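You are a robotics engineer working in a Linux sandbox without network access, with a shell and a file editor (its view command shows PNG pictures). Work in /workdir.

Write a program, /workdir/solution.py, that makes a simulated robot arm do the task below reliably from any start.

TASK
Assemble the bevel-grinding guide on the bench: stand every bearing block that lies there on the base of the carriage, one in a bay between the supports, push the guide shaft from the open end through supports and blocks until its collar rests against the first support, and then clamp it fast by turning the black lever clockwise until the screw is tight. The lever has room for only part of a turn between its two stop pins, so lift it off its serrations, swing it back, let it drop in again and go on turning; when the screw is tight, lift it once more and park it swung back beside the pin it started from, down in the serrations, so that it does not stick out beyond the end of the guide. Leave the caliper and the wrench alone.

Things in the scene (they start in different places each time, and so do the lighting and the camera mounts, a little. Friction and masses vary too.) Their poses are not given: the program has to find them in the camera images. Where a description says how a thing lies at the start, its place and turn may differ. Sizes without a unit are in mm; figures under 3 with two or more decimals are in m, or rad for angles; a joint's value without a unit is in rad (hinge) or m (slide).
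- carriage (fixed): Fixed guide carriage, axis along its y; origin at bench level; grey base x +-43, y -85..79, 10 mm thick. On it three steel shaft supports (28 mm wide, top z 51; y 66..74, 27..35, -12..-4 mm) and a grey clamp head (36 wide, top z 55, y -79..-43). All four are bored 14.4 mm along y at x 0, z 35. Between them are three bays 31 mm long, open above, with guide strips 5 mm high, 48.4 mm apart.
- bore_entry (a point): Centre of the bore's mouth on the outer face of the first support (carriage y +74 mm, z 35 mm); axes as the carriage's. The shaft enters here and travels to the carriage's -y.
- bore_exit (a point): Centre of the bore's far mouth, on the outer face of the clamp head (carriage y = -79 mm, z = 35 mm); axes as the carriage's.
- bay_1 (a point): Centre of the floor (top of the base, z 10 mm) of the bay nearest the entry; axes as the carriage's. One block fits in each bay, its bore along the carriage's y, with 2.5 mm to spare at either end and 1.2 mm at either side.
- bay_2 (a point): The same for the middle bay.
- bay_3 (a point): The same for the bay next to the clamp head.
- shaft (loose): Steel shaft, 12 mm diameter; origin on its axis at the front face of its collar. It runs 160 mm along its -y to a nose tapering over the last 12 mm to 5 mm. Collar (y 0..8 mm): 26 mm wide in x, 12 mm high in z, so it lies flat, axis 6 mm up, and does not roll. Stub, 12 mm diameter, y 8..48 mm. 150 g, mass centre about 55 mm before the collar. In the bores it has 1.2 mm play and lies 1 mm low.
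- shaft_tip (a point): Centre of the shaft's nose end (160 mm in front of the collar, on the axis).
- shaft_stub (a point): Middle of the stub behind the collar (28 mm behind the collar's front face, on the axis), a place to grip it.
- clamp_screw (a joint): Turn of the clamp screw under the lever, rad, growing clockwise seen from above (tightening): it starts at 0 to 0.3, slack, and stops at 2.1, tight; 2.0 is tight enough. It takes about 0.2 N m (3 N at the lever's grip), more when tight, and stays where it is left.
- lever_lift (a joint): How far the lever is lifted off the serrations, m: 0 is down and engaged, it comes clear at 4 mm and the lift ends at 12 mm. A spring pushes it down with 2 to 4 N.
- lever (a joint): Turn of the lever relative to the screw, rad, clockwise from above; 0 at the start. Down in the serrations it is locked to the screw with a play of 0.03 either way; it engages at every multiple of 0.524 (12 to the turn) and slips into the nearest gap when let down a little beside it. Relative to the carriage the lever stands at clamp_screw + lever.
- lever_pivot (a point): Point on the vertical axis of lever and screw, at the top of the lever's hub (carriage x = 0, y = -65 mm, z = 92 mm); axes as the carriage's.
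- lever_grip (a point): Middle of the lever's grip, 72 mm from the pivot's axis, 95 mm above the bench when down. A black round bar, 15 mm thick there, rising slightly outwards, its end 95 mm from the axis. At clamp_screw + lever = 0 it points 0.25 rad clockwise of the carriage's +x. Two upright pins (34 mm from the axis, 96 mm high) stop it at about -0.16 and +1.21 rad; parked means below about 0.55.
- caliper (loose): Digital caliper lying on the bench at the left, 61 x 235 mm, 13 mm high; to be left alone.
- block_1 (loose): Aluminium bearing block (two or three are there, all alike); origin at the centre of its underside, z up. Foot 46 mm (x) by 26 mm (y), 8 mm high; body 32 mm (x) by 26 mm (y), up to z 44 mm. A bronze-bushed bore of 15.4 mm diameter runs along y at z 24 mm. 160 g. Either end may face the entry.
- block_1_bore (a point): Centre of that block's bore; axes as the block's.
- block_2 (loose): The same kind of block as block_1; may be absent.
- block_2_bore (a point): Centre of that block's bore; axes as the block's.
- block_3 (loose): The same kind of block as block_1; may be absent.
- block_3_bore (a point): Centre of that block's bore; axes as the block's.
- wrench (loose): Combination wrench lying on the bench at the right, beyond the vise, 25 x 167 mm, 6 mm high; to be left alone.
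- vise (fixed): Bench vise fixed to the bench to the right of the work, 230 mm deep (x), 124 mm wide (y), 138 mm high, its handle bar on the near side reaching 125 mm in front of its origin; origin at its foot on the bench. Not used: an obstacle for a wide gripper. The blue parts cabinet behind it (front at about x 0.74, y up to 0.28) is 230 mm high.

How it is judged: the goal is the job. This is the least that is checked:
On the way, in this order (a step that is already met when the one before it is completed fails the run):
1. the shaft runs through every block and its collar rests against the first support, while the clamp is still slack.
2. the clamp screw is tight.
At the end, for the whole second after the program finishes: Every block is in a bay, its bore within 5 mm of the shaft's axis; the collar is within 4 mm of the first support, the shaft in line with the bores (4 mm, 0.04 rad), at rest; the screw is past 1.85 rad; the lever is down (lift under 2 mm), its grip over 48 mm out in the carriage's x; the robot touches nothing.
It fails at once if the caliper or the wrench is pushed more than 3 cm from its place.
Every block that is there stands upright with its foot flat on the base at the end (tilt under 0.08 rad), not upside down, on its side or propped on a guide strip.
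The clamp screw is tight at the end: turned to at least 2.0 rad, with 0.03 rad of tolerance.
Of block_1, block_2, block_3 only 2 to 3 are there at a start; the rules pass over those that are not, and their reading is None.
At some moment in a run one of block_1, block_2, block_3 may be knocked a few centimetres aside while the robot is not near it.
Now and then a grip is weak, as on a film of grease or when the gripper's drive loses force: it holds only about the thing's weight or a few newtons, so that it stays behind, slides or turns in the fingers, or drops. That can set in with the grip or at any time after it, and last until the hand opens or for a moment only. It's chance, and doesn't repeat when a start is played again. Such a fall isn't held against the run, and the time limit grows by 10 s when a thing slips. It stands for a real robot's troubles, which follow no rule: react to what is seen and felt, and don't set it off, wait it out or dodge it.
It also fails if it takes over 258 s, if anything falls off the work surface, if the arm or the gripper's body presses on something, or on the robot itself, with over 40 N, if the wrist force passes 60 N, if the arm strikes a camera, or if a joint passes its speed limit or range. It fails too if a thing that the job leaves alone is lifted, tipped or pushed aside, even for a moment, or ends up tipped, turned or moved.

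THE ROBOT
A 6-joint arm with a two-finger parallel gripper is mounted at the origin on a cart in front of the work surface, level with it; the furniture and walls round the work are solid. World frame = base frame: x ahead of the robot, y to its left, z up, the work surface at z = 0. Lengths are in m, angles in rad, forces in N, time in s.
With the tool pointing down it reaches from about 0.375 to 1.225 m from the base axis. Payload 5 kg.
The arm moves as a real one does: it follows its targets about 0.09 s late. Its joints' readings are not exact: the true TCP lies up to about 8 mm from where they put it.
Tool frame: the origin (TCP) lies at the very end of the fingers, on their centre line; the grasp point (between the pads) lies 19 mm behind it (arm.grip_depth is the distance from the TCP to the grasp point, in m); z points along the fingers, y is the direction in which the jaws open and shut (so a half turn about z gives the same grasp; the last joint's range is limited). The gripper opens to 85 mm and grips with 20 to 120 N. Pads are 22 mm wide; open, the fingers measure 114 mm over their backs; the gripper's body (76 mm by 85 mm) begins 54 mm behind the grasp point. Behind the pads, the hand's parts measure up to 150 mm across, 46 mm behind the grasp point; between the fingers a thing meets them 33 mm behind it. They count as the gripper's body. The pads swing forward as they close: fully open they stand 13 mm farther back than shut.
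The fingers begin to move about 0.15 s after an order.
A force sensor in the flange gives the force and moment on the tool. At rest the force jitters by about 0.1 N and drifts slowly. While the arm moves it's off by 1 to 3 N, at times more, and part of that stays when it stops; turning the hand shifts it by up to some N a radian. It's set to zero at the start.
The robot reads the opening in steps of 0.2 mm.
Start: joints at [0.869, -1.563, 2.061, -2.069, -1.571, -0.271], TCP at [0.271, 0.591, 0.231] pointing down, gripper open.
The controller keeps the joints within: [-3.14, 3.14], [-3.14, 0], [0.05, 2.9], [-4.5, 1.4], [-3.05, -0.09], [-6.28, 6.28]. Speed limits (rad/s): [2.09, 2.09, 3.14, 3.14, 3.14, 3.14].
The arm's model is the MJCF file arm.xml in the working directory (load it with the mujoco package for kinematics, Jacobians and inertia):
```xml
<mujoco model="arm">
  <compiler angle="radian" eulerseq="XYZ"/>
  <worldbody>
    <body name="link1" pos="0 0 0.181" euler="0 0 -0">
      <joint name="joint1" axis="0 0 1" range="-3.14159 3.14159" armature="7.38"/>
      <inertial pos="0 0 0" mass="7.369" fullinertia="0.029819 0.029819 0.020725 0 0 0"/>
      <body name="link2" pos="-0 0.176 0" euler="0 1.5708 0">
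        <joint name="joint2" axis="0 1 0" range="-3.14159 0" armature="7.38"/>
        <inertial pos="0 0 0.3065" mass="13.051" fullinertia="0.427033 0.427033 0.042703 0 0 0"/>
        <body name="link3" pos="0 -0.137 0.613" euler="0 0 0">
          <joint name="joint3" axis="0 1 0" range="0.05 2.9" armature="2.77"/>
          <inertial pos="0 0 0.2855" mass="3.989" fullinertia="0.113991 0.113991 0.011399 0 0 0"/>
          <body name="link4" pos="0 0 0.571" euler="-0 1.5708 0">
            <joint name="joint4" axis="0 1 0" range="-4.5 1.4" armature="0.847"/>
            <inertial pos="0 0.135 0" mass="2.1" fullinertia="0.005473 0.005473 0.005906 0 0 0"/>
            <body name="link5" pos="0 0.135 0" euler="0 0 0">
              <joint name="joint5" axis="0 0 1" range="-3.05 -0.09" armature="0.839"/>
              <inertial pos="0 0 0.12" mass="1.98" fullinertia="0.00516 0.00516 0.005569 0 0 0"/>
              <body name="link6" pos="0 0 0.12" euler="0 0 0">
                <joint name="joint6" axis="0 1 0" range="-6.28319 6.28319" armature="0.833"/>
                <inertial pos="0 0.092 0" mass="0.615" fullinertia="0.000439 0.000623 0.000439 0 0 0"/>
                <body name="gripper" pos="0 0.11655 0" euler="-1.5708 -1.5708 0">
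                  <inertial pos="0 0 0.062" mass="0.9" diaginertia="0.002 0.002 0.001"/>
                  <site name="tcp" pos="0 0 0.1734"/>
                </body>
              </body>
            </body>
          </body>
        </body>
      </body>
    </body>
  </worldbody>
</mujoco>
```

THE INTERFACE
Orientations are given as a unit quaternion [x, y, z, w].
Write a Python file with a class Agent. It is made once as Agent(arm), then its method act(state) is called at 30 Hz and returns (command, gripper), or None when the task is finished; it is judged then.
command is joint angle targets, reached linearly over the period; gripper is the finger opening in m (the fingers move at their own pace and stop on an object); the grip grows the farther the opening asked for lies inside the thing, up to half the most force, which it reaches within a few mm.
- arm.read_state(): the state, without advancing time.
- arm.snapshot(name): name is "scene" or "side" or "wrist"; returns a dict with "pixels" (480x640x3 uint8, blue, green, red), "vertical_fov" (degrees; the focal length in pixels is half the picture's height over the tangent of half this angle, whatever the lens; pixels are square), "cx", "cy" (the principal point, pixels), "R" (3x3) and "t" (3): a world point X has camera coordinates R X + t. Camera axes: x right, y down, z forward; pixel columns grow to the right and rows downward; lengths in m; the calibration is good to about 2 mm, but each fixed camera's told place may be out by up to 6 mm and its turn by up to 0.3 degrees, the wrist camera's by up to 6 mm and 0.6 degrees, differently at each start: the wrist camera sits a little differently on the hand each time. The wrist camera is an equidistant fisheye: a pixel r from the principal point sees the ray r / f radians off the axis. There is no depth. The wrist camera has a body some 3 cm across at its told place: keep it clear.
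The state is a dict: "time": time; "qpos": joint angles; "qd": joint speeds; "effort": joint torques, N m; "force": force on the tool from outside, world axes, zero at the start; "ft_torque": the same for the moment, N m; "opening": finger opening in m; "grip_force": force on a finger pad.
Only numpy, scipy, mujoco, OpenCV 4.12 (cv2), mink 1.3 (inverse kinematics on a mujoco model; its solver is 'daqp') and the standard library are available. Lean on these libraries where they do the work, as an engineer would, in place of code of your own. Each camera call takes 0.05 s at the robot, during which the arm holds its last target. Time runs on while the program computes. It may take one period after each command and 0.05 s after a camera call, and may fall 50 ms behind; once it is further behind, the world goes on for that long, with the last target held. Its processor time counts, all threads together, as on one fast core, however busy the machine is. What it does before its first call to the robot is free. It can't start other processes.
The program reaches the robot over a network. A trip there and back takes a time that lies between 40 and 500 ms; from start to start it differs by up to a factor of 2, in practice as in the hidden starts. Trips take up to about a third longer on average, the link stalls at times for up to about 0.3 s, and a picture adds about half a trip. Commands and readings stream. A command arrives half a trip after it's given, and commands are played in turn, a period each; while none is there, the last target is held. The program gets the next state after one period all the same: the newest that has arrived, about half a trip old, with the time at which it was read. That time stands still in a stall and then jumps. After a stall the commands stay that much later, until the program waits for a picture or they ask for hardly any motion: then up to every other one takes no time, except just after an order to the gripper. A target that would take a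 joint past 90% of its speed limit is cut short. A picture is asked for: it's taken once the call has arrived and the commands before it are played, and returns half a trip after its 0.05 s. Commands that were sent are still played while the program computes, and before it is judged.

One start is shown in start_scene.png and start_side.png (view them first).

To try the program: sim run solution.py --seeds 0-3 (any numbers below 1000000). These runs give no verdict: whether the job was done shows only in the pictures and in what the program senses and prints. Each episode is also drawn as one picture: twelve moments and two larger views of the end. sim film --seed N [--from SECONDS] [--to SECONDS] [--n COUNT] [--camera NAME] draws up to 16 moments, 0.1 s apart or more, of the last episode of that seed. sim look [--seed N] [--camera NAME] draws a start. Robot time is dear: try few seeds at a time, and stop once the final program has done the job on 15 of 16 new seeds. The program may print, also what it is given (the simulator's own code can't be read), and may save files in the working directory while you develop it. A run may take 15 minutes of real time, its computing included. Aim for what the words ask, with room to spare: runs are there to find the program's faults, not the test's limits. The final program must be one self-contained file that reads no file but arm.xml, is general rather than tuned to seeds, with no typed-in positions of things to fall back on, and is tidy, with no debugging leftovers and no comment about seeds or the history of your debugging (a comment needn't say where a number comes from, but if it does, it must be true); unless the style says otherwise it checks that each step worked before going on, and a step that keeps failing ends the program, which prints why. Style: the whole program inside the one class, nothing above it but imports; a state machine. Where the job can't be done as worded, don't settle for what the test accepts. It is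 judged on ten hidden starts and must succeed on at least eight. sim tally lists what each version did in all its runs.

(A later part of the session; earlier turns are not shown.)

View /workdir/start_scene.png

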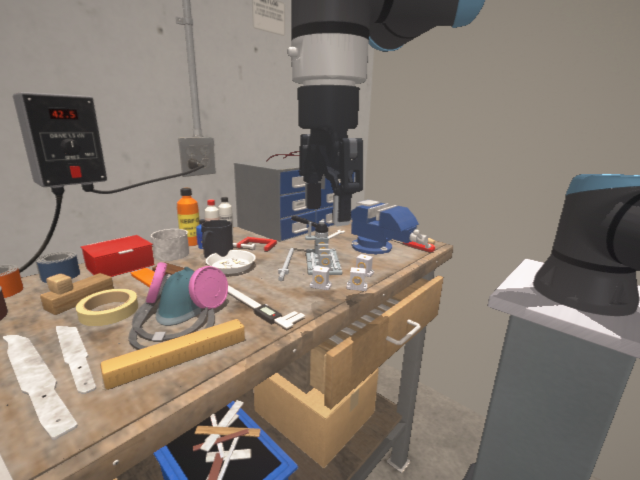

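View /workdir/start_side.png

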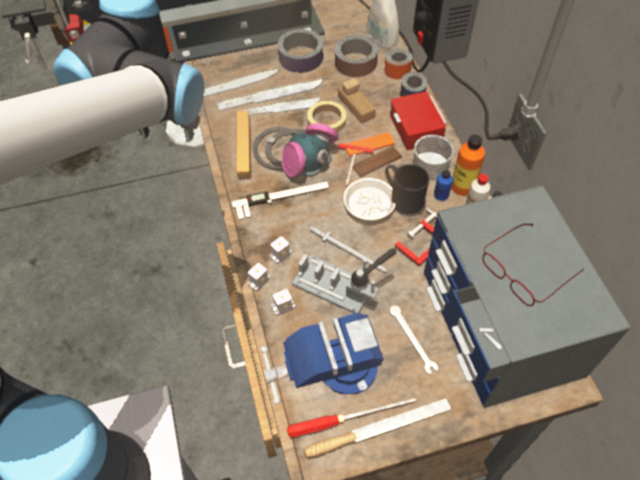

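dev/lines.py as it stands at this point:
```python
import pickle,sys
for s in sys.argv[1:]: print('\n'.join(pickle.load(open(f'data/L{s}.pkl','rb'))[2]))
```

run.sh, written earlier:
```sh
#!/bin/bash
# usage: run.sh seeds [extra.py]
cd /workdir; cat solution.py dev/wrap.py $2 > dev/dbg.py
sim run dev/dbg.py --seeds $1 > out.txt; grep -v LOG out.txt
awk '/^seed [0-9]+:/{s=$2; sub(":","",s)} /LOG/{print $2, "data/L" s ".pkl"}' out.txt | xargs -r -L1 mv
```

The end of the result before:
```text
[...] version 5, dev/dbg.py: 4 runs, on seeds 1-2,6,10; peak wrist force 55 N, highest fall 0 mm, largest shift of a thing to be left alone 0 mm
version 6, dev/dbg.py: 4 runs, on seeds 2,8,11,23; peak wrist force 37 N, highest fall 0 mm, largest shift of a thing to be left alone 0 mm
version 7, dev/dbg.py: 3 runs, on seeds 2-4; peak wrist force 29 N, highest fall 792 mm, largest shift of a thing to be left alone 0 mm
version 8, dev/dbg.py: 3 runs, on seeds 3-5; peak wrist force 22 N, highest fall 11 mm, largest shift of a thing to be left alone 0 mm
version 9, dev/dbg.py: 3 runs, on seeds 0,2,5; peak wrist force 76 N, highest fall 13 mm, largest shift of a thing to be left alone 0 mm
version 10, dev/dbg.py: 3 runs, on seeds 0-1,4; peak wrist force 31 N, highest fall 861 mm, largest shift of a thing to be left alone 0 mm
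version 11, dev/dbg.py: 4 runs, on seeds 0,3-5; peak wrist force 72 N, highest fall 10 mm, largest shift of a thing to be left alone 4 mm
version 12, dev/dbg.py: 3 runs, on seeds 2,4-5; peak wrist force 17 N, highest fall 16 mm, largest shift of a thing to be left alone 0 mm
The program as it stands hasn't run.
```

```bash
cd /workdir && ls -lt data/L*.pkl pics | head -40; for s in 1 0 3; do echo == $s; python3 dev/lines.py $s; done; cat dev/inj.py; cat dev/run.sh
```

```bash
cd /tmp/bash_jobs.* && ls -t | head -150 | while read j; do if grep -l -E "861|left alone [1-9]|shift.* 4 mm" $j/stdout >/dev/null 2>&1; then echo "=== $j"; grep -n -E "861|left alone [1-9]" $j/stdout | head -5; fi; done
```

```text
-rw-r--r-- 1 agent agent 40632920 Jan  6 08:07 data/L2.pkl
-rw-r--r-- 1 agent agent 40295764 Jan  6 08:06 data/L4.pkl
-rw-r--r-- 1 agent agent 24731191 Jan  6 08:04 data/L5.pkl
-rw-r--r-- 1 agent agent 43220663 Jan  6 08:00 data/L4c.pkl
-rw-r--r-- 1 agent agent 41888564 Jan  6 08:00 data/L5b.pkl
-rw-r--r-- 1 agent agent 44260900 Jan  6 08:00 data/L0.pkl
-rw-r--r-- 1 agent agent 43002209 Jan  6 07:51 data/L1b.pkl
-rw-r--r-- 1 agent agent 41207561 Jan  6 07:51 data/L4b.pkl
-rw-r--r-- 1 agent agent 38101418 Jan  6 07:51 data/L0b.pkl
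-rw-r--r-- 1 agent agent 43002209 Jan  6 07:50 data/L1.pkl
-rw-r--r-- 1 agent agent 38189086 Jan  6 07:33 data/L3.pkl
-rw-r--r-- 1 agent agent 66994447 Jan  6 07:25 data/L4a.pkl
-rw-r--r-- 1 agent agent 66616385 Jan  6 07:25 data/L3a.pkl
-rw-r--r-- 1 agent agent 43192695 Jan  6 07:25 data/L2a.pkl
-rw-r--r-- 1 agent agent 29369731 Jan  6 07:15 data/L8.pkl
-rw-r--r-- 1 agent agent 26254867 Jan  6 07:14 data/L23.pkl
-rw-r--r-- 1 agent agent 26117009 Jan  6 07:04 data/L6.pkl

pics:
total 53028
-rw-r--r-- 1 agent agent  995712 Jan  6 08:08 film_38_5.png
-rw-r--r-- 1 agent agent 1006570 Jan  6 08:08 film_38_4.png
-rw-r--r-- 1 agent agent  966987 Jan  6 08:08 film_38_2.png
-rw-r--r-- 1 agent agent  936355 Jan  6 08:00 film_35_5.png
-rw-r--r-- 1 agent agent 1000766 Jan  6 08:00 film_35_4.png
-rw-r--r-- 1 agent agent  853045 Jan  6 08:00 film_35_3.png
-rw-r--r-- 1 agent agent  904999 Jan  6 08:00 film_35_0.png
-rw-r--r-- 1 agent agent 1027564 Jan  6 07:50 film_31_4.png
-rw-r--r-- 1 agent agent  928437 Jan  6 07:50 film_31_1.png
-rw-r--r-- 1 agent agent  914524 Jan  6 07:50 film_31_0.png
-rw-r--r-- 1 agent agent  973368 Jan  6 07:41 film_28_5.png
-rw-r--r-- 1 agent agent  957589 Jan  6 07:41 film_28_2.png
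-rw-r--r-- 1 agent agent  873365 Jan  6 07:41 film_28_0.png
-rw-r--r-- 1 agent agent  972784 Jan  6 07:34 film_25_5.png
-rw-r--r-- 1 agent agent 1003320 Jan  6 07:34 film_25_4.png
-rw-r--r-- 1 agent agent  893349 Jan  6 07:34 film_25_3.png
-rw-r--r-- 1 agent agent  861098 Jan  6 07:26 part_3_3.png
-rw-r--r-- 1 agent agent 1226114 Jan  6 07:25 part_2_4.png
-rw-r--r-- 1 agent agent  452268 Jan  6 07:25 part_1_3.png
-rw-r--r-- 1 agent agent 1027875 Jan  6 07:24 film_22_4.png
== 1
   0.0 == survey
   8.9    fit locate_lever 0.90 d=[ 0. -0.  0.] r=[  0.   0. -15.]
   8.9 !! found the carriage, the shaft and 2 blocks
   8.9 == choose_block
  10.8 == pick_block
  12.1    fit pick_block 0.64 d=[-0.04  0.01  0.  ] r=[0. 0. 1.]
  15.3 == carry_block
  17.8    fit review_hold 0.63 d=[-0.   -0.39  0.39] r=[ 7.  0. -0.]
  17.8 == place_block
  18.4 !! [inject] ('place_block', 'abs(p[0])<58', 10, 3)
  18.6 !! [dev] grip dip in place_block
  19.0    fit review_hold 0.54 d=[  0.     1.11 -20.02] r=[ 2. -0.  0.]
  19.0 !! the block slipped or stuck on its way into the bay
  19.0 == abandon_block
  20.3 == find_block
  23.4    fit fit_block 0.53 d=[2.19 0.71 4.07] r=[ 13. -70. -49.]
  23.4    fit fit_block 0.45 d=[-0.37  0.1   0.  ] r=[0. 0. 4.]
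  23.4    fit fit_block 0.54 d=[-0.12 -1.06 -1.21] r=[-19. -76.  56.]
  23.4    fit fit_block 0.71 d=[9.99 0.28 5.47] r=[-386.  -10. 3072.]
  23.4 !! found the block again, tilted 0.25 rad
  23.4 == choose_block
  27.5 == pick_block
  28.6    fit pick_block 0.67 d=[0.03 0.18 0.  ] r=[-0. -0. 10.]
  32.5 == carry_block
  33.9    fit review_hold 0.61 d=[0.   0.69 0.61] r=[ 3. -0.  0.]
  33.9 == place_block
  38.4 !! [inject] ('place_block', 'abs(p[0])<22 and s.blocks[s.current][2,2]>.99', 10, 3)
  40.1 == check_block
  40.5    fit check_block 0.64 d=[0.21 0.33 0.  ] r=[ 0.  0. 11.]
  40.5 !! a block stands in bay 1
  40.5 == choose_block
  40.5 == pick_block
  42.0    fit pick_block 0.65 d=[-0.02 -0.06  0.  ] r=[ 0.  0. -4.]
  45.3 == carry_block
  47.1    fit review_hold 0.61 d=[-0.   -0.33 -0.03] r=[ 3. -0. -0.]
  47.1 == place_block
  53.4 == check_block
  53.7    fit check_block 0.61 d=[-0.23 -0.02  0.  ] r=[ 0.  0. -4.]
  53.7 !! a block stands in bay 2
  53.7 == choose_block
  53.7 == take_stock
  63.4    fit fit_block 0.08 d=[ 142.35 -159.01   -0.97] r=[ 123.  129. 2630.]
  63.4    fit fit_block 0.06 d=[-0.04  0.07  0.  ] r=[  0.   0. 139.]
  63.4    fit fit_block 0.24 d=[ -70.94 -187.8    18.89] r=[  341. -1372.   408.]
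  63.4 !! 2 blocks are to be seen in all
  63.4 == choose_block
  64.6 == check_bays
  67.8    fit fit_block 0.67 d=[-0.32  2.35  0.19] r=[6. 4. 2.]
  67.8    fit fit_block 0.67 d=[0.01 0.01 0.  ] r=[0. 0. 1.]
  67.8    fit fit_block 0.63 d=[1.57 4.86 0.06] r=[ 11. -10.   1.]
  67.8    fit fit_block 0.63 d=[-0.01 -0.07  0.  ] r=[0. 0. 3.]
  67.8 == pick_shaft
  69.3    fit pick_shaft 0.66 d=[ 0.26 -0.1   0.  ] r=[0. 0. 8.]
  72.7 == thread_shaft
  73.4    fit shaft_in_hand 0.66 d=[-0.53 -0.11  0.  ] r=[0. 0. 5.]
  74.4 !! [inject] ('thread_shaft', 'p[1]>110', 8, 6)
  74.8 !! [dev] grip dip in thread_shaft
  75.1 !! the shaft slipped or met something on its way
  75.1 == return_shaft
  76.8 == find_shaft
  79.1    fit rated 0.11 d=[ 0.5  -0.43 -7.87] r=[-35. 150.  -7.]
  79.1    fit rated 0.07 d=[ 0. -0.  0.] r=[ 0.  0. -0.]
  79.1    fit rated 0.11 d=[ 0.02 -0.33 -0.26] r=[-5. 28. -0.]
  79.1    fit rated 0.07 d=[ 0. -0.  0.] r=[ 0. -0. -0.]
  79.1    fit rated 0.05 d=[0.9  0.01 0.03] r=[-2. -0. 15.]
  79.1    fit rated 0.00 d=[-0.  0. -0.] r=[ 0.  0. -0.]
  79.1 == pick_shaft
  85.6 == thread_shaft
  86.4    fit shaft_in_hand 0.57 d=[-0.24 -0.37  0.  ] r=[-0.  0.  2.]
  95.6 == find_shaft
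  97.9    fit rated 0.68 d=[-0.01  0.44 -3.8 ] r=[ -45. -101.   -1.]
  97.9    fit rated 0.62 d=[-0. -0.  0.] r=[-0.  0. -0.]
  97.9 == push_shaft
 109.2 == find_shaft
 111.3    fit rated 0.66 d=[ 0.34 -0.33 -1.72] r=[ -11. -284.   -0.]
 111.3    fit rated 0.64 d=[ 0. -0.  0.] r=[-0.  0.  0.]
 111.3 !! the shaft is home
 111.3 == check_bays
 114.8    fit fit_block 0.61 d=[-0.25 -0.1  -0.28] r=[6. 0. 2.]
 114.8    fit fit_block 0.61 d=[ 0.   -0.04  0.  ] r=[ 0.  0. -3.]
 114.8    fit fit_block 0.65 d=[ 1.46  4.72 -0.4 ] r=[ 7. -5. -0.]
 114.8    fit fit_block 0.65 d=[ 0.03 -0.09  0.  ] r=[ 0.  0. -0.]
 114.8 == grip_lever
 117.5    fit locate_lever 0.82 d=[0. 0. 0.] r=[0. 0. 4.]
 120.9 == tighten
 123.5 !! the lever is at the far pin
 123.5 == swing_back
 129.7 == tighten
 135.2 !! the screw is tight with the lever at 1.11 rad
 136.0 == swing_back
 142.3 == tighten
 143.9 !! the screw is tight with the lever at 0.06 rad
 144.5 == final_check
 152.1    fit locate_lever 0.86 d=[0. 0. 0.] r=[ 0.  0. -4.]
 152.1    fit final_check 0.88 d=[-0.    0.   -0.55] r=[ 0.  0. -0.]
 152.1 !! done: the lever is parked at 0.00 rad, lift -0.5 mm
== 0
   0.0 == survey
   9.2    fit locate_lever 0.88 d=[0. 0. 0.] r=[  0.   0. -14.]
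   9.2 !! found the carriage, the shaft and 2 blocks
   9.2 == choose_block
  13.3 == pick_block
  14.8    fit pick_block 0.62 d=[-0.14  0.08  0.  ] r=[ 0.  0. -6.]
  18.2 == carry_block
  19.8    fit review_hold 0.58 d=[-0.    0.19 -0.81] r=[-1.  0. -0.]
  19.8 == place_block
  20.9 !! [inject] ('place_block', 'abs(p[0])<43', 10, 3)
  21.1 !! [dev] grip dip in place_block
  21.5    fit review_hold 0.34 d=[  0.    -0.46 -15.23] r=[ 1.  0. -0.]
  21.5 !! the block slipped or stuck on its way into the bay
  21.5 == abandon_block
  23.0 == find_block
  26.6    fit fit_block 0.49 d=[-7.97  0.43  4.22] r=[ -5. 170.  56.]
  26.6    fit fit_block 0.49 d=[-10.84 -36.05 -11.91] r=[1502.  134.  390.]
  26.6    fit fit_block 0.68 d=[-16.45  -0.21   3.72] r=[-18. 395.  51.]
  26.6 !! found the block again, tilted 0.40 rad
  26.6 == choose_block
  29.3 == pick_block
  30.6    fit pick_block 0.59 d=[-0.06  0.23 -0.  ] r=[-0. -0.  7.]
  35.0 == carry_block
  36.8    fit review_hold 0.60 d=[ 0.    0.28 -0.66] r=[ 4. -0. -0.]
  36.8 == place_block
  42.6 == check_block
  43.0    fit check_block 0.58 d=[ 0.07 -0.01  0.  ] r=[0. 0. 5.]
  43.0 !! a block stands in bay 1
  43.0 == choose_block
  43.0 == pick_block
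  44.8    fit pick_block 0.66 d=[-0.2  -0.09  0.  ] r=[ 0.  0. -9.]
  48.1 == carry_block
  50.1    fit review_hold 0.57 d=[ 0.    0.03 -0.7 ] r=[-2. -0. -0.]
  50.1 == place_block
  56.5 == check_block
  57.0    fit check_block 0.59 d=[-0.12  0.01  0.  ] r=[ 0.  0. -9.]
  57.0 !! a block stands in bay 2
  57.0 == choose_block
  57.0 == take_stock
  67.4    fit fit_block 0.34 d=[ 22.93 -42.6  -10.42] r=[ 105.  263. 3089.]
  67.4    fit fit_block 0.21 d=[ 12.28 123.97  37.87] r=[-1433.  1248.  1133.]
  67.4 !! 2 blocks are to be seen in all
  67.4 == choose_block
  68.7 == check_bays
  72.1    fit fit_block 0.67 d=[-0.03  2.31 -0.07] r=[ 6.  0. -2.]
  72.1    fit fit_block 0.66 d=[-0.   -0.01  0.  ] r=[ 0.  0. -0.]
  72.1    fit fit_block 0.61 d=[-1.03  4.63 -0.31] r=[ 1. -4. -2.]
  72.1    fit fit_block 0.60 d=[ 0.01 -0.04  0.  ] r=[0. 0. 0.]
  72.1 == pick_shaft
  73.7    fit pick_shaft 0.68 d=[ 0.02 -0.14  0.  ] r=[ 0.  0. -1.]
  77.3 == thread_shaft
  78.2    fit shaft_in_hand 0.64 d=[-0.23 -0.33  0.  ] r=[ 0. -0.  2.]
  79.3 !! [inject] ('thread_shaft', 'p[1]>140', 8, 6)
  79.8 !! [dev] grip dip in thread_shaft
  80.1 !! the shaft slipped or met something on its way
  80.1 == return_shaft
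  81.9 == find_shaft
  84.3    fit rated 0.14 d=[-0.25  3.41 -7.21] r=[-12.   2.  22.]
  84.3    fit rated 0.16 d=[-0. -0.  0.] r=[-0. -0.  0.]
  84.3    fit rated 0.14 d=[ 0.03  0.16 -0.86] r=[-32.  -9.  -3.]
  84.3    fit rated 0.16 d=[0. 0. 0.] r=[ 0. -0.  0.]
  84.3    fit rated 0.03 d=[-0.63 -0.01  0.27] r=[10.  0. 15.]
  84.3    fit rated 0.00 d=[ 0. -0.  0.] r=[ 0. -0.  0.]
  84.3 == pick_shaft
  90.6 == thread_shaft
  91.4    fit shaft_in_hand 0.67 d=[-0.38 -0.88  0.  ] r=[-0. -0.  4.]
 100.8 == find_shaft
 103.2    fit rated 0.54 d=[ 0.56  0.3  -3.58] r=[-35. -61.  -4.]
 103.2    fit rated 0.30 d=[0. 0. 0.] r=[-0.  0. -0.]
 103.2    fit rated 0.54 d=[0.   0.02 0.02] r=[  1. -18.  -0.]
 103.2    fit rated 0.31 d=[ 0. -0.  0.] r=[-0.  0. -0.]
 103.2    fit rated 0.49 d=[ 0.35 -0.51  0.05] r=[-24. 594.  -7.]
 103.2    fit rated 0.27 d=[ 0.  0. -0.] r=[-0.  0.  0.]
 103.2 == push_shaft
 115.5 == find_shaft
 117.9    fit rated 0.50 d=[ 0.12  0.43 -1.09] r=[ -16. -221.    3.]
 117.9    fit rated 0.30 d=[-0. -0.  0.] r=[-0.  0. -0.]
 117.9    fit rated 0.50 d=[0.01 0.03 0.  ] r=[ 0. -1. -0.]
 117.9    fit rated 0.30 d=[ 0.  0. -0.] r=[ 0. -0.  0.]
 117.9    fit rated 0.50 d=[ 0.12  0.26 -0.09] r=[   3. -221.    1.]
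 117.9    fit rated 0.30 d=[-0. -0.  0.] r=[0. 0. 0.]
 117.9 !! the shaft is home
 117.9 == check_bays
 122.4    fit fit_block 0.71 d=[-0.02 -0.27 -0.12] r=[ 3. -0. -7.]
 122.4    fit fit_block 0.71 d=[ 0.01 -0.02  0.  ] r=[0. 0. 2.]
 122.4    fit fit_block 0.66 d=[-0.97  4.01 -0.23] r=[-12.  -4.  -8.]
 122.4    fit fit_block 0.63 d=[0.02 0.05 0.  ] r=[0. 0. 5.]
 122.4 == grip_lever
 125.1    fit locate_lever 0.76 d=[0. 0. 0.] r=[0. 0. 2.]
 128.3 == tighten
 131.2 !! the lever is at the far pin
 131.2 == swing_back
 132.2 !! [inject] ('swing_back', 'p[2]>84', 8, 4)
 132.4 !! [dev] grip dip in swing_back
 134.3 !! the lever jammed or slipped while it was swung back
 134.3 == grip_lever
 139.8    fit locate_lever 0.76 d=[0. 0. 0.] r=[ 0.  0. -3.]
 143.0 == tighten
 144.0 !! the lever is at the far pin
 144.0 == swing_back
 150.2 == tighten
 159.5 !! the screw is tight with the lever at 1.11 rad
 160.2 == swing_back
 166.4 == tighten
 168.0 !! the screw is tight with the lever at 0.06 rad
 168.6 == final_check
 176.5    fit locate_lever 0.84 d=[0. 0. 0.] r=[ 0.  0. 17.]
 176.5    fit final_check 0.88 d=[-0.   -0.   -0.76] r=[ 0.  0. -1.]
 176.5 !! done: the lever is parked at 0.00 rad, lift -0.8 mm
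== 3
   0.0 == survey
   9.3    fit locate_lever 0.87 d=[ 0. -0.  0.] r=[0. 0. 5.]
   9.3 !! found the carriage, the shaft and 3 blocks
   9.3 == choose_block
  12.0 == pick_block
  13.7    fit pick_block 0.65 d=[-0.06 -0.03  0.  ] r=[ 0.  0. -1.]
  17.1 == place_block
  18.9    fit block_in_hand 0.57 d=[-0.    0.05 -0.63] r=[-4. -0.  0.]
  19.1 !! [inject] ('place_block', 'abs(p[0])<66 and p[1]<60', 5, 3)
  19.4 !! [dev] grip dip in place_block
  20.0    fit block_in_hand 0.36 d=[  0.    -0.04 -11.87] r=[-4. -0.  0.]
  20.0 !! the block has slipped in the fingers
  21.9 == find_block
  25.2    fit fit_block 0.66 d=[-0.77  0.58  0.25] r=[  1.  -1. -14.]
  25.2    fit fit_block 0.65 d=[0.02 0.01 0.  ] r=[0. 0. 0.]
  25.2 !! found the block again, tilted 0.00 rad
  25.2 == choose_block
  25.4 == pick_block
  26.9    fit pick_block 0.64 d=[0.17 0.02 0.  ] r=[ 0.  0. -0.]
  30.2 == place_block
  33.4    fit block_in_hand 0.58 d=[ 0.    0.19 -0.95] r=[-2.  0.  0.]
  37.7 == check_block
  38.1    fit check_block 0.53 d=[-0.07  0.02  0.  ] r=[ 0.  0. -4.]
  38.1 !! a block stands in bay 2
  38.1 == choose_block
  38.1 == pick_block
  39.6    fit pick_block 0.66 d=[-0.  -0.2  0. ] r=[0. 0. 3.]
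  43.0 == place_block
  44.8    fit block_in_hand 0.58 d=[ 0.    0.13 -0.78] r=[-1. -0.  0.]
  49.1 == check_block
  49.5    fit check_block 0.58 d=[-0.07 -0.14  0.  ] r=[ 0.  0. 16.]
  49.5 !! a block stands in bay 3
  49.5 == choose_block
  49.5 == check_bays
  53.0    fit fit_block 0.68 d=[-0.27  2.22 -0.03] r=[ 4.  6. -5.]
  53.0    fit fit_block 0.67 d=[-0.01  0.02  0.  ] r=[0. 0. 1.]
  53.0    fit fit_block 0.70 d=[-0.07  0.35 -0.02] r=[-40.   2.   8.]
  53.0    fit fit_block 0.64 d=[-0.04  0.19  0.  ] r=[0. 0. 0.]
  53.0    fit fit_block 0.60 d=[1.37 4.2  0.07] r=[-6. -5. -2.]
  53.0    fit fit_block 0.59 d=[0.01 0.12 0.  ] r=[ 0.  0. -2.]
  53.0 == pick_shaft
  58.1 == thread_shaft
  59.0    fit shaft_in_hand 0.69 d=[-0.45 -0.36  0.  ] r=[-0.  0.  5.]
  64.1 !! [inject] ('thread_shaft', 'd()>22', 8, 6)
  64.4 !! [dev] grip dip in thread_shaft
  64.7 !! the shaft slipped or stuck on its way into the bores
  64.7 == return_shaft
  66.3 == find_shaft
  68.9    fit rated 0.33 d=[ 2.36  3.18 -4.01] r=[ 49. -79. -34.]
  68.9    fit rated 0.23 d=[ 0.  0. -0.] r=[-0. -0. -0.]
  68.9    fit rated 0.34 d=[-0.08  0.13 -0.36] r=[21.  2. -6.]
  68.9    fit rated 0.23 d=[0. 0. 0.] r=[ 0. -0. -0.]
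  68.9    fit rated 0.50 d=[-1.52 -1.36  2.61] r=[-284. -463.   40.]
  68.9    fit rated 0.33 d=[0. 0. 0.] r=[-0. -0.  0.]
  68.9 == pick_shaft
  75.0 == thread_shaft
  75.9    fit shaft_in_hand 0.44 d=[-0.51 -0.02  0.  ] r=[-0.  0.  5.]
  82.2 == find_shaft
  84.9    fit rated 0.64 d=[ 0.03 -0.21 -3.8 ] r=[ -37. -120.    0.]
  84.9    fit rated 0.49 d=[ 0. -0.  0.] r=[-0. -0.  0.]
  84.9 == push_shaft
  96.3 == find_shaft
  98.6    fit rated 0.57 d=[ 0.67  0.24 -2.7 ] r=[  39. -288.    4.]
  98.6    fit rated 0.49 d=[ 0. -0. -0.] r=[-0.  0. -0.]
  98.6    fit rated 0.57 d=[ 0.17 -0.19  1.07] r=[ -26. -101.    3.]
  98.6    fit rated 0.49 d=[ 0.  0. -0.] r=[ 0. -0.  0.]
  98.6    fit rated 0.55 d=[ 0.54 -0.14 -0.86] r=[  36. -311.   -1.]
  98.6    fit rated 0.49 d=[ 0. -0. -0.] r=[-0. -0. -0.]
  98.6 !! the shaft is home
  98.6 == check_bays
 103.2    fit fit_block 0.62 d=[-0.34 -0.5  -0.36] r=[-2.  5. -1.]
 103.2    fit fit_block 0.61 d=[-0.01 -0.01  0.  ] r=[0. 0. 1.]
 103.2    fit fit_block 0.63 d=[-0.72 -2.46  0.29] r=[-49.   7.   6.]
 103.2    fit fit_block 0.60 d=[0.02 0.34 0.  ] r=[ 0.  0. -2.]
 103.2    fit fit_block 0.59 d=[ 0.91  4.51 -0.31] r=[2. 2. 1.]
 103.2    fit fit_block 0.59 d=[ 0.02 -0.05  0.  ] r=[0. 0. 0.]
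 103.2 == grip_lever
 105.8    fit locate_lever 0.77 d=[ 0. -0.  0.] r=[0. 0. 4.]
 109.1 == tighten
 110.5 !! [inject] ('tighten', 'ang>.6', 8, 4)
 110.8 !! [dev] grip dip in tighten
 112.4 !! the lever slipped, or jammed where the screw cannot be tight
 112.4 == grip_lever
 113.1    fit locate_lever 0.73 d=[-0. -0.  0.] r=[ 0.  0. -9.]
 116.6 == tighten
 118.5 !! the lever is at the far pin
 118.5 == swing_back
 125.0 == tighten
 130.3 !! the screw is tight with the lever at 1.12 rad
 131.0 == swing_back
 137.6 == tighten
 139.3 !! the screw is tight with the lever at 0.06 rad
 139.9 == final_check
 147.5    fit locate_lever 0.82 d=[0. 0. 0.] r=[ 0.  0. 16.]
 147.5    fit final_check 0.84 d=[-0.    0.   -0.52] r=[ 0.  0. -0.]
 147.5 !! done: the lever is parked at 0.00 rad, lift -0.5 mm

Logged = Agent
class Agent(Logged):
    """opens the fingers for a moment when a condition is first met"""
    def __init__(s,arm):
        super().__init__(arm); s.todo=None; s.n=0; s.cool=0
    def hook(s,r):
        if s.lever_angle is None: return r
        p=s.to_local(s.carriage,s.target[:3,3])*1e3; d=lambda: s.depth_of(s.target@np.linalg.inv(s.plan.hold))*1e3
        ang=-np.arctan2(*s.to_local(s.lever_pose(0),s.target[:3,3])[1::-1])
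        if s.todo is None:
            s.todo=list(min(SCEN.items(),key=lambda kv:np.hypot(*(s.carriage[:2,3]*1e3-kv[0])))[1])
        if s.todo and s.state['time']>s.cool and s.state['grip_force']>25 and s.name==s.todo[0][0] and eval(s.todo[0][1]):
            t=s.todo.pop(0); s.n=t[2]; s.open=s.state['opening']+t[3]*1e-3; s.report('[inject] %s'%(t,)); s.cool=s.state['time']+4
        if s.n>0: s.n-=1; return r[0],max(s.open,r[1])
        return r
    def plan_seating(s):
        lay=[t for t in (s.todo or s.scen()) if t[0]=='lay']
        if lay and s.todo[0]==lay[0] and s.blocks[s.current][2,2]>.9 and all(b[2,2]>.9 for b in s.blocks):
            t=s.todo[0]
            goals=[s.pose(*p,yaw=y)@s.stance(g*t[1][0],0,0.001) for p in s.roomy_spots() for y in np.arange(8)*np.pi/4 for g in (1,-1)]
            p=s.plan_transfer(s.block_grasps((0,1)),goals,())
            if p:
                s.todo.pop(0); s.report('[inject] laying it down'); s.lost=True; return p
        return super().plan_seating()
    def check_block(s):
        if getattr(s,'lost',0):
            s.lost=False; yield; return 'find block'
        return (yield from super().check_block())
    def scen(s):
        if s.todo is None: s.todo=list(min(SCEN.items(),key=lambda kv:np.hypot(*(s.carriage[:2,3]*1e3-kv[0])))[1])
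        return s.todo
SCEN={(506,303):[('lay',(1.3,0))],
 (559,277):[('lay',(1.3,0))],
 (537,298):[('place_block','abs(p[0])<37 and p[1]<0',8,2),('thread_shaft','d()>3',8,5)]}
#!/bin/bash
# usage: run.sh seeds [extra.py]
cd /workdir; cat solution.py dev/wrap.py $2 > dev/dbg.py
sim run dev/dbg.py --seeds $1 > out.txt; grep -v LOG out.txt
awk '/^seed [0-9]+:/{s=$2; sub(":","",s)} /LOG/{print $2, "data/L" s ".pkl"}' out.txt | xargs -r -L1 mv
```

View /workdir/pics/film_31_0.png

View /workdir/pics/film_31_4.png

```bash
cd /workdir && for s in 0b 4b 5b 4c; do echo == $s; python3 dev/lines.py $s | grep '!!'; done
```

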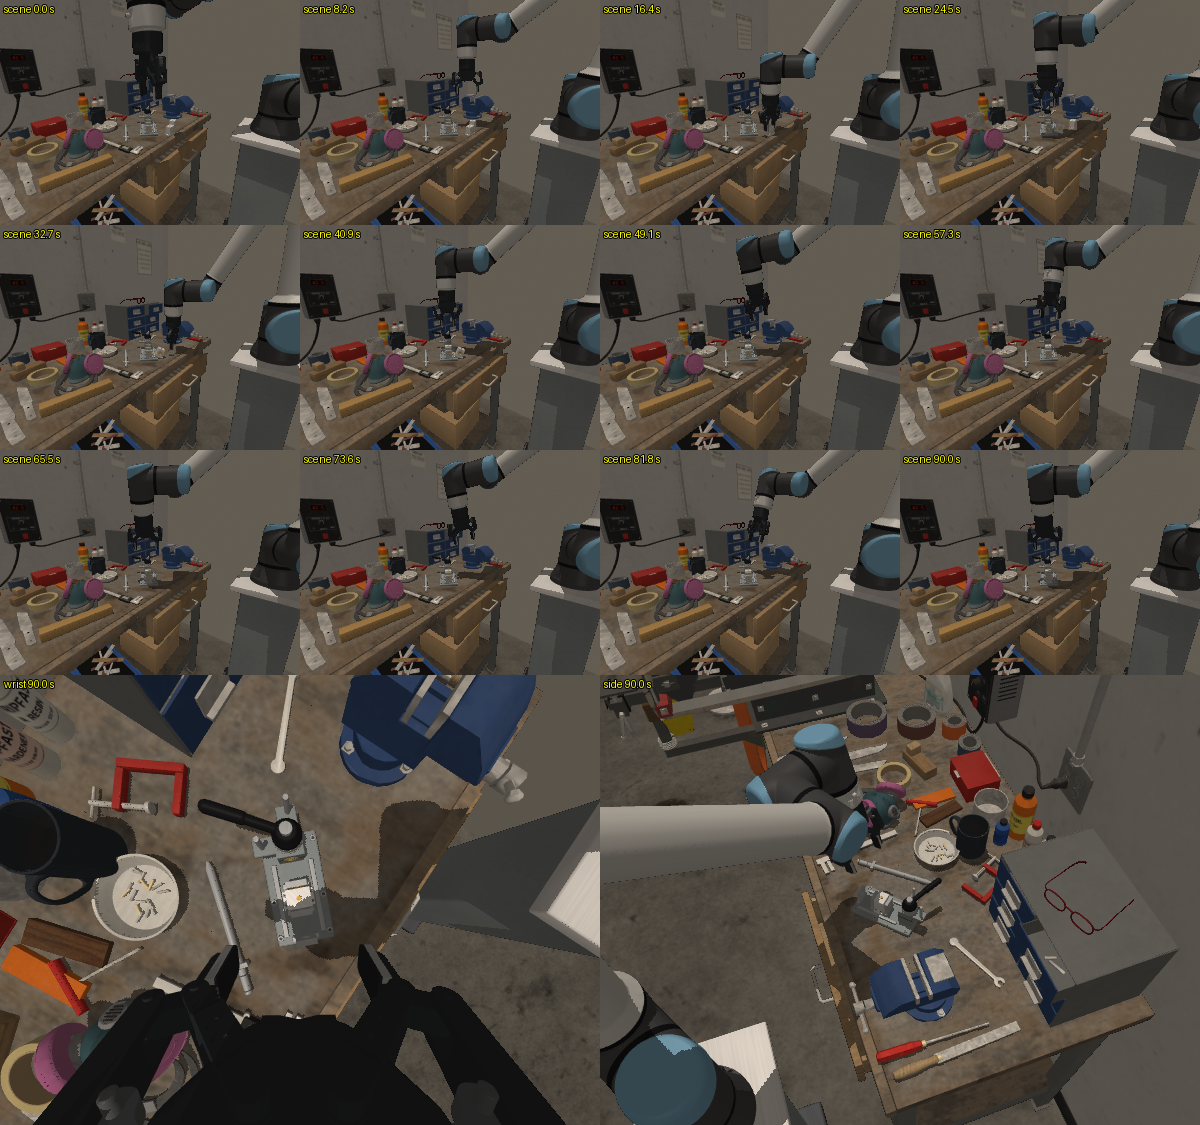

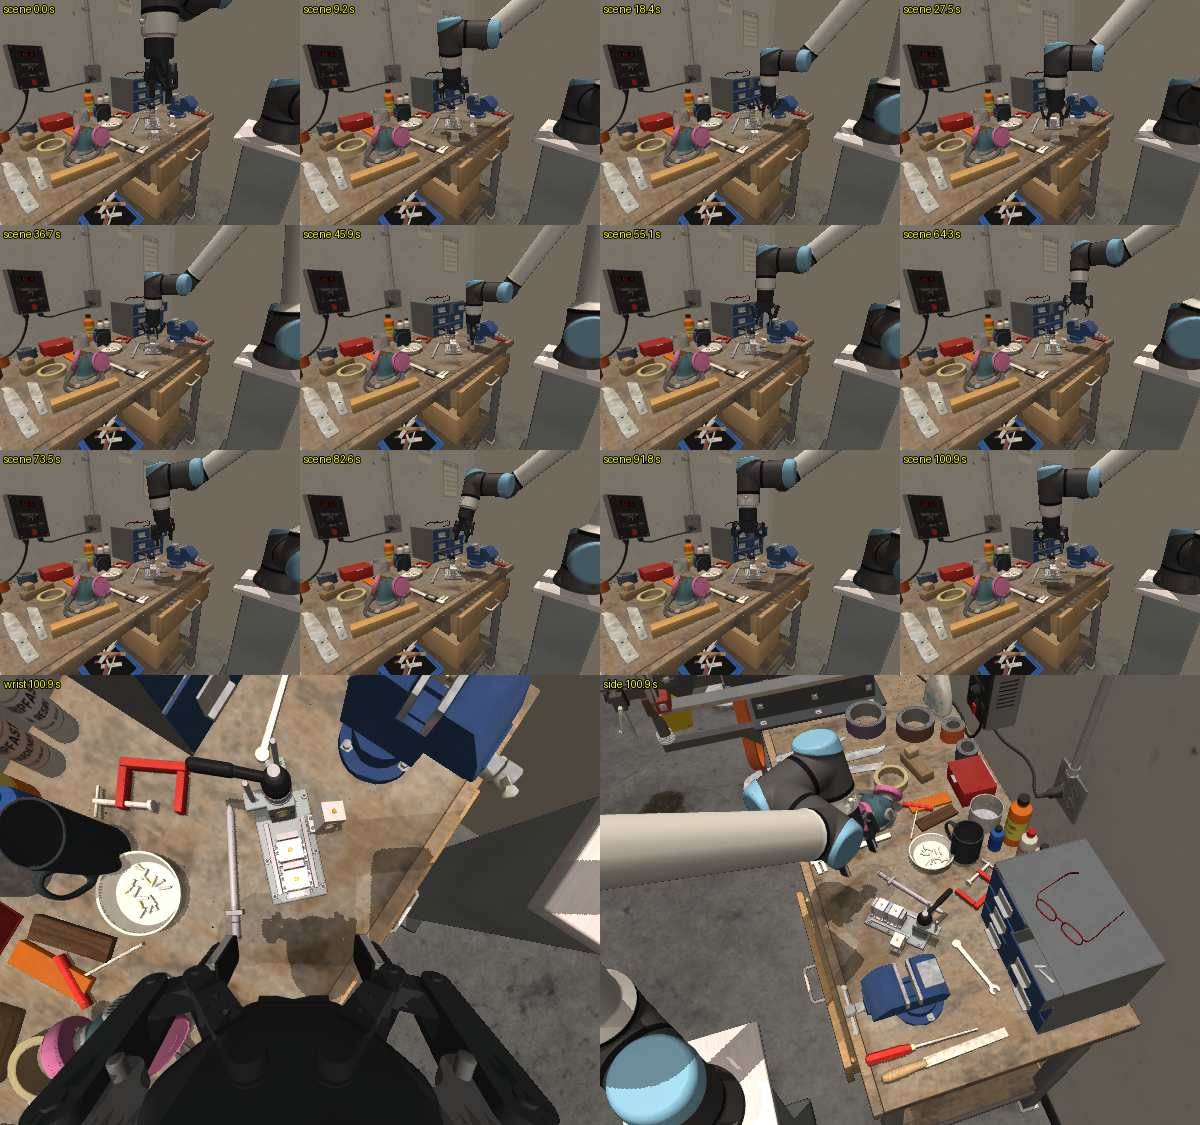

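```text
== 0b
   9.2 !! found the carriage, the shaft and 2 blocks
  19.5 !! [inject] ('place_block', 'abs(p[0])<43', 10, 3)
  19.8 !! [dev] grip dip in place_block
  20.2 !! the block slipped or stuck on its way into the bay
  25.3 !! found the block again, tilted 3.10 rad
  41.3 !! a block stands in bay 2
  41.3 !! no room to grasp any of the loose blocks
  52.7 !! fewer than two blocks are to be seen
  64.2 !! fewer than two blocks are to be seen
  76.0 !! fewer than two blocks are to be seen
  87.6 !! fewer than two blocks are to be seen
  87.6 !! giving up: 'take stock' was tried 4 times and the job does not get on
== 4b
   9.0 !! found the carriage, the shaft and 3 blocks
  25.2 !! a block stands in bay 1
  41.0 !! a block stands in bay 2
  49.4 !! [inject] ('place_block', 'abs(p[0])<41 and p[1]<0', 10, 3)
  49.7 !! [dev] grip dip in place_block
  50.1 !! the block slipped or stuck on its way into the bay
  54.7 !! found the block again, tilted 3.04 rad
  55.3 !! no room to grasp any of the loose blocks
  66.1 !! 3 blocks are to be seen in all
  66.2 !! no room to grasp any of the loose blocks
  77.2 !! 3 blocks are to be seen in all
  77.3 !! no room to grasp any of the loose blocks
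  88.2 !! 3 blocks are to be seen in all
  88.3 !! no room to grasp any of the loose blocks
  98.7 !! 3 blocks are to be seen in all
  98.8 !! no room to grasp any of the loose blocks
  98.8 !! giving up: 'take stock' was tried 4 times and the job does not get on
== 5b
   9.5 !! found the carriage, the shaft and 2 blocks
  12.4 !! [inject] laying it down
  22.0 !! the block has slid 5 mm in the fingers
  32.4 !! found the block again, tilted 1.78 rad
  50.0 !! a block stands in bay 1
  51.8 !! the block is not where it was
  55.5 !! found the block again, tilted 1.78 rad
  59.5 !! the block is not where it was
  62.8 !! found the block again, tilted 1.78 rad
  67.9 !! the block is not where it was
  71.2 !! found the block again, tilted 1.78 rad
  76.5 !! the block is not where it was
  79.8 !! found the block again, tilted 1.78 rad
  86.1 !! the block is not where it was
  89.6 !! found the block again, tilted 1.78 rad
  96.5 !! the block is not where it was
 100.0 !! found the block again, tilted 1.78 rad
 105.7 !! the block is not where it was
 109.0 !! found the block again, tilted 1.78 rad
 113.6 !! the block is not where it was
 113.6 !! giving up: 'find block' was tried 8 times and the job does not get on
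== 4c
   9.0 !! found the carriage, the shaft and 3 blocks
  17.3 !! the block has slipped in the fingers
  26.2 !! found the block again, tilted 0.00 rad
  40.5 !! a block stands in bay 1
  55.9 !! a block stands in bay 2
  66.8 !! the block slipped or stuck on its way into the bay
  74.4 !! found the block again, tilted 0.00 rad
  84.5 !! the shaft slipped or met something on its way
 121.1 !! the shaft is home
 133.6 !! the lever is at the far pin
 145.1 !! the screw is tight with the lever at 1.11 rad
 153.7 !! the screw is tight with the lever at 0.06 rad
 161.6 !! done: the lever is parked at 0.01 rad, lift -0.6 mm
```

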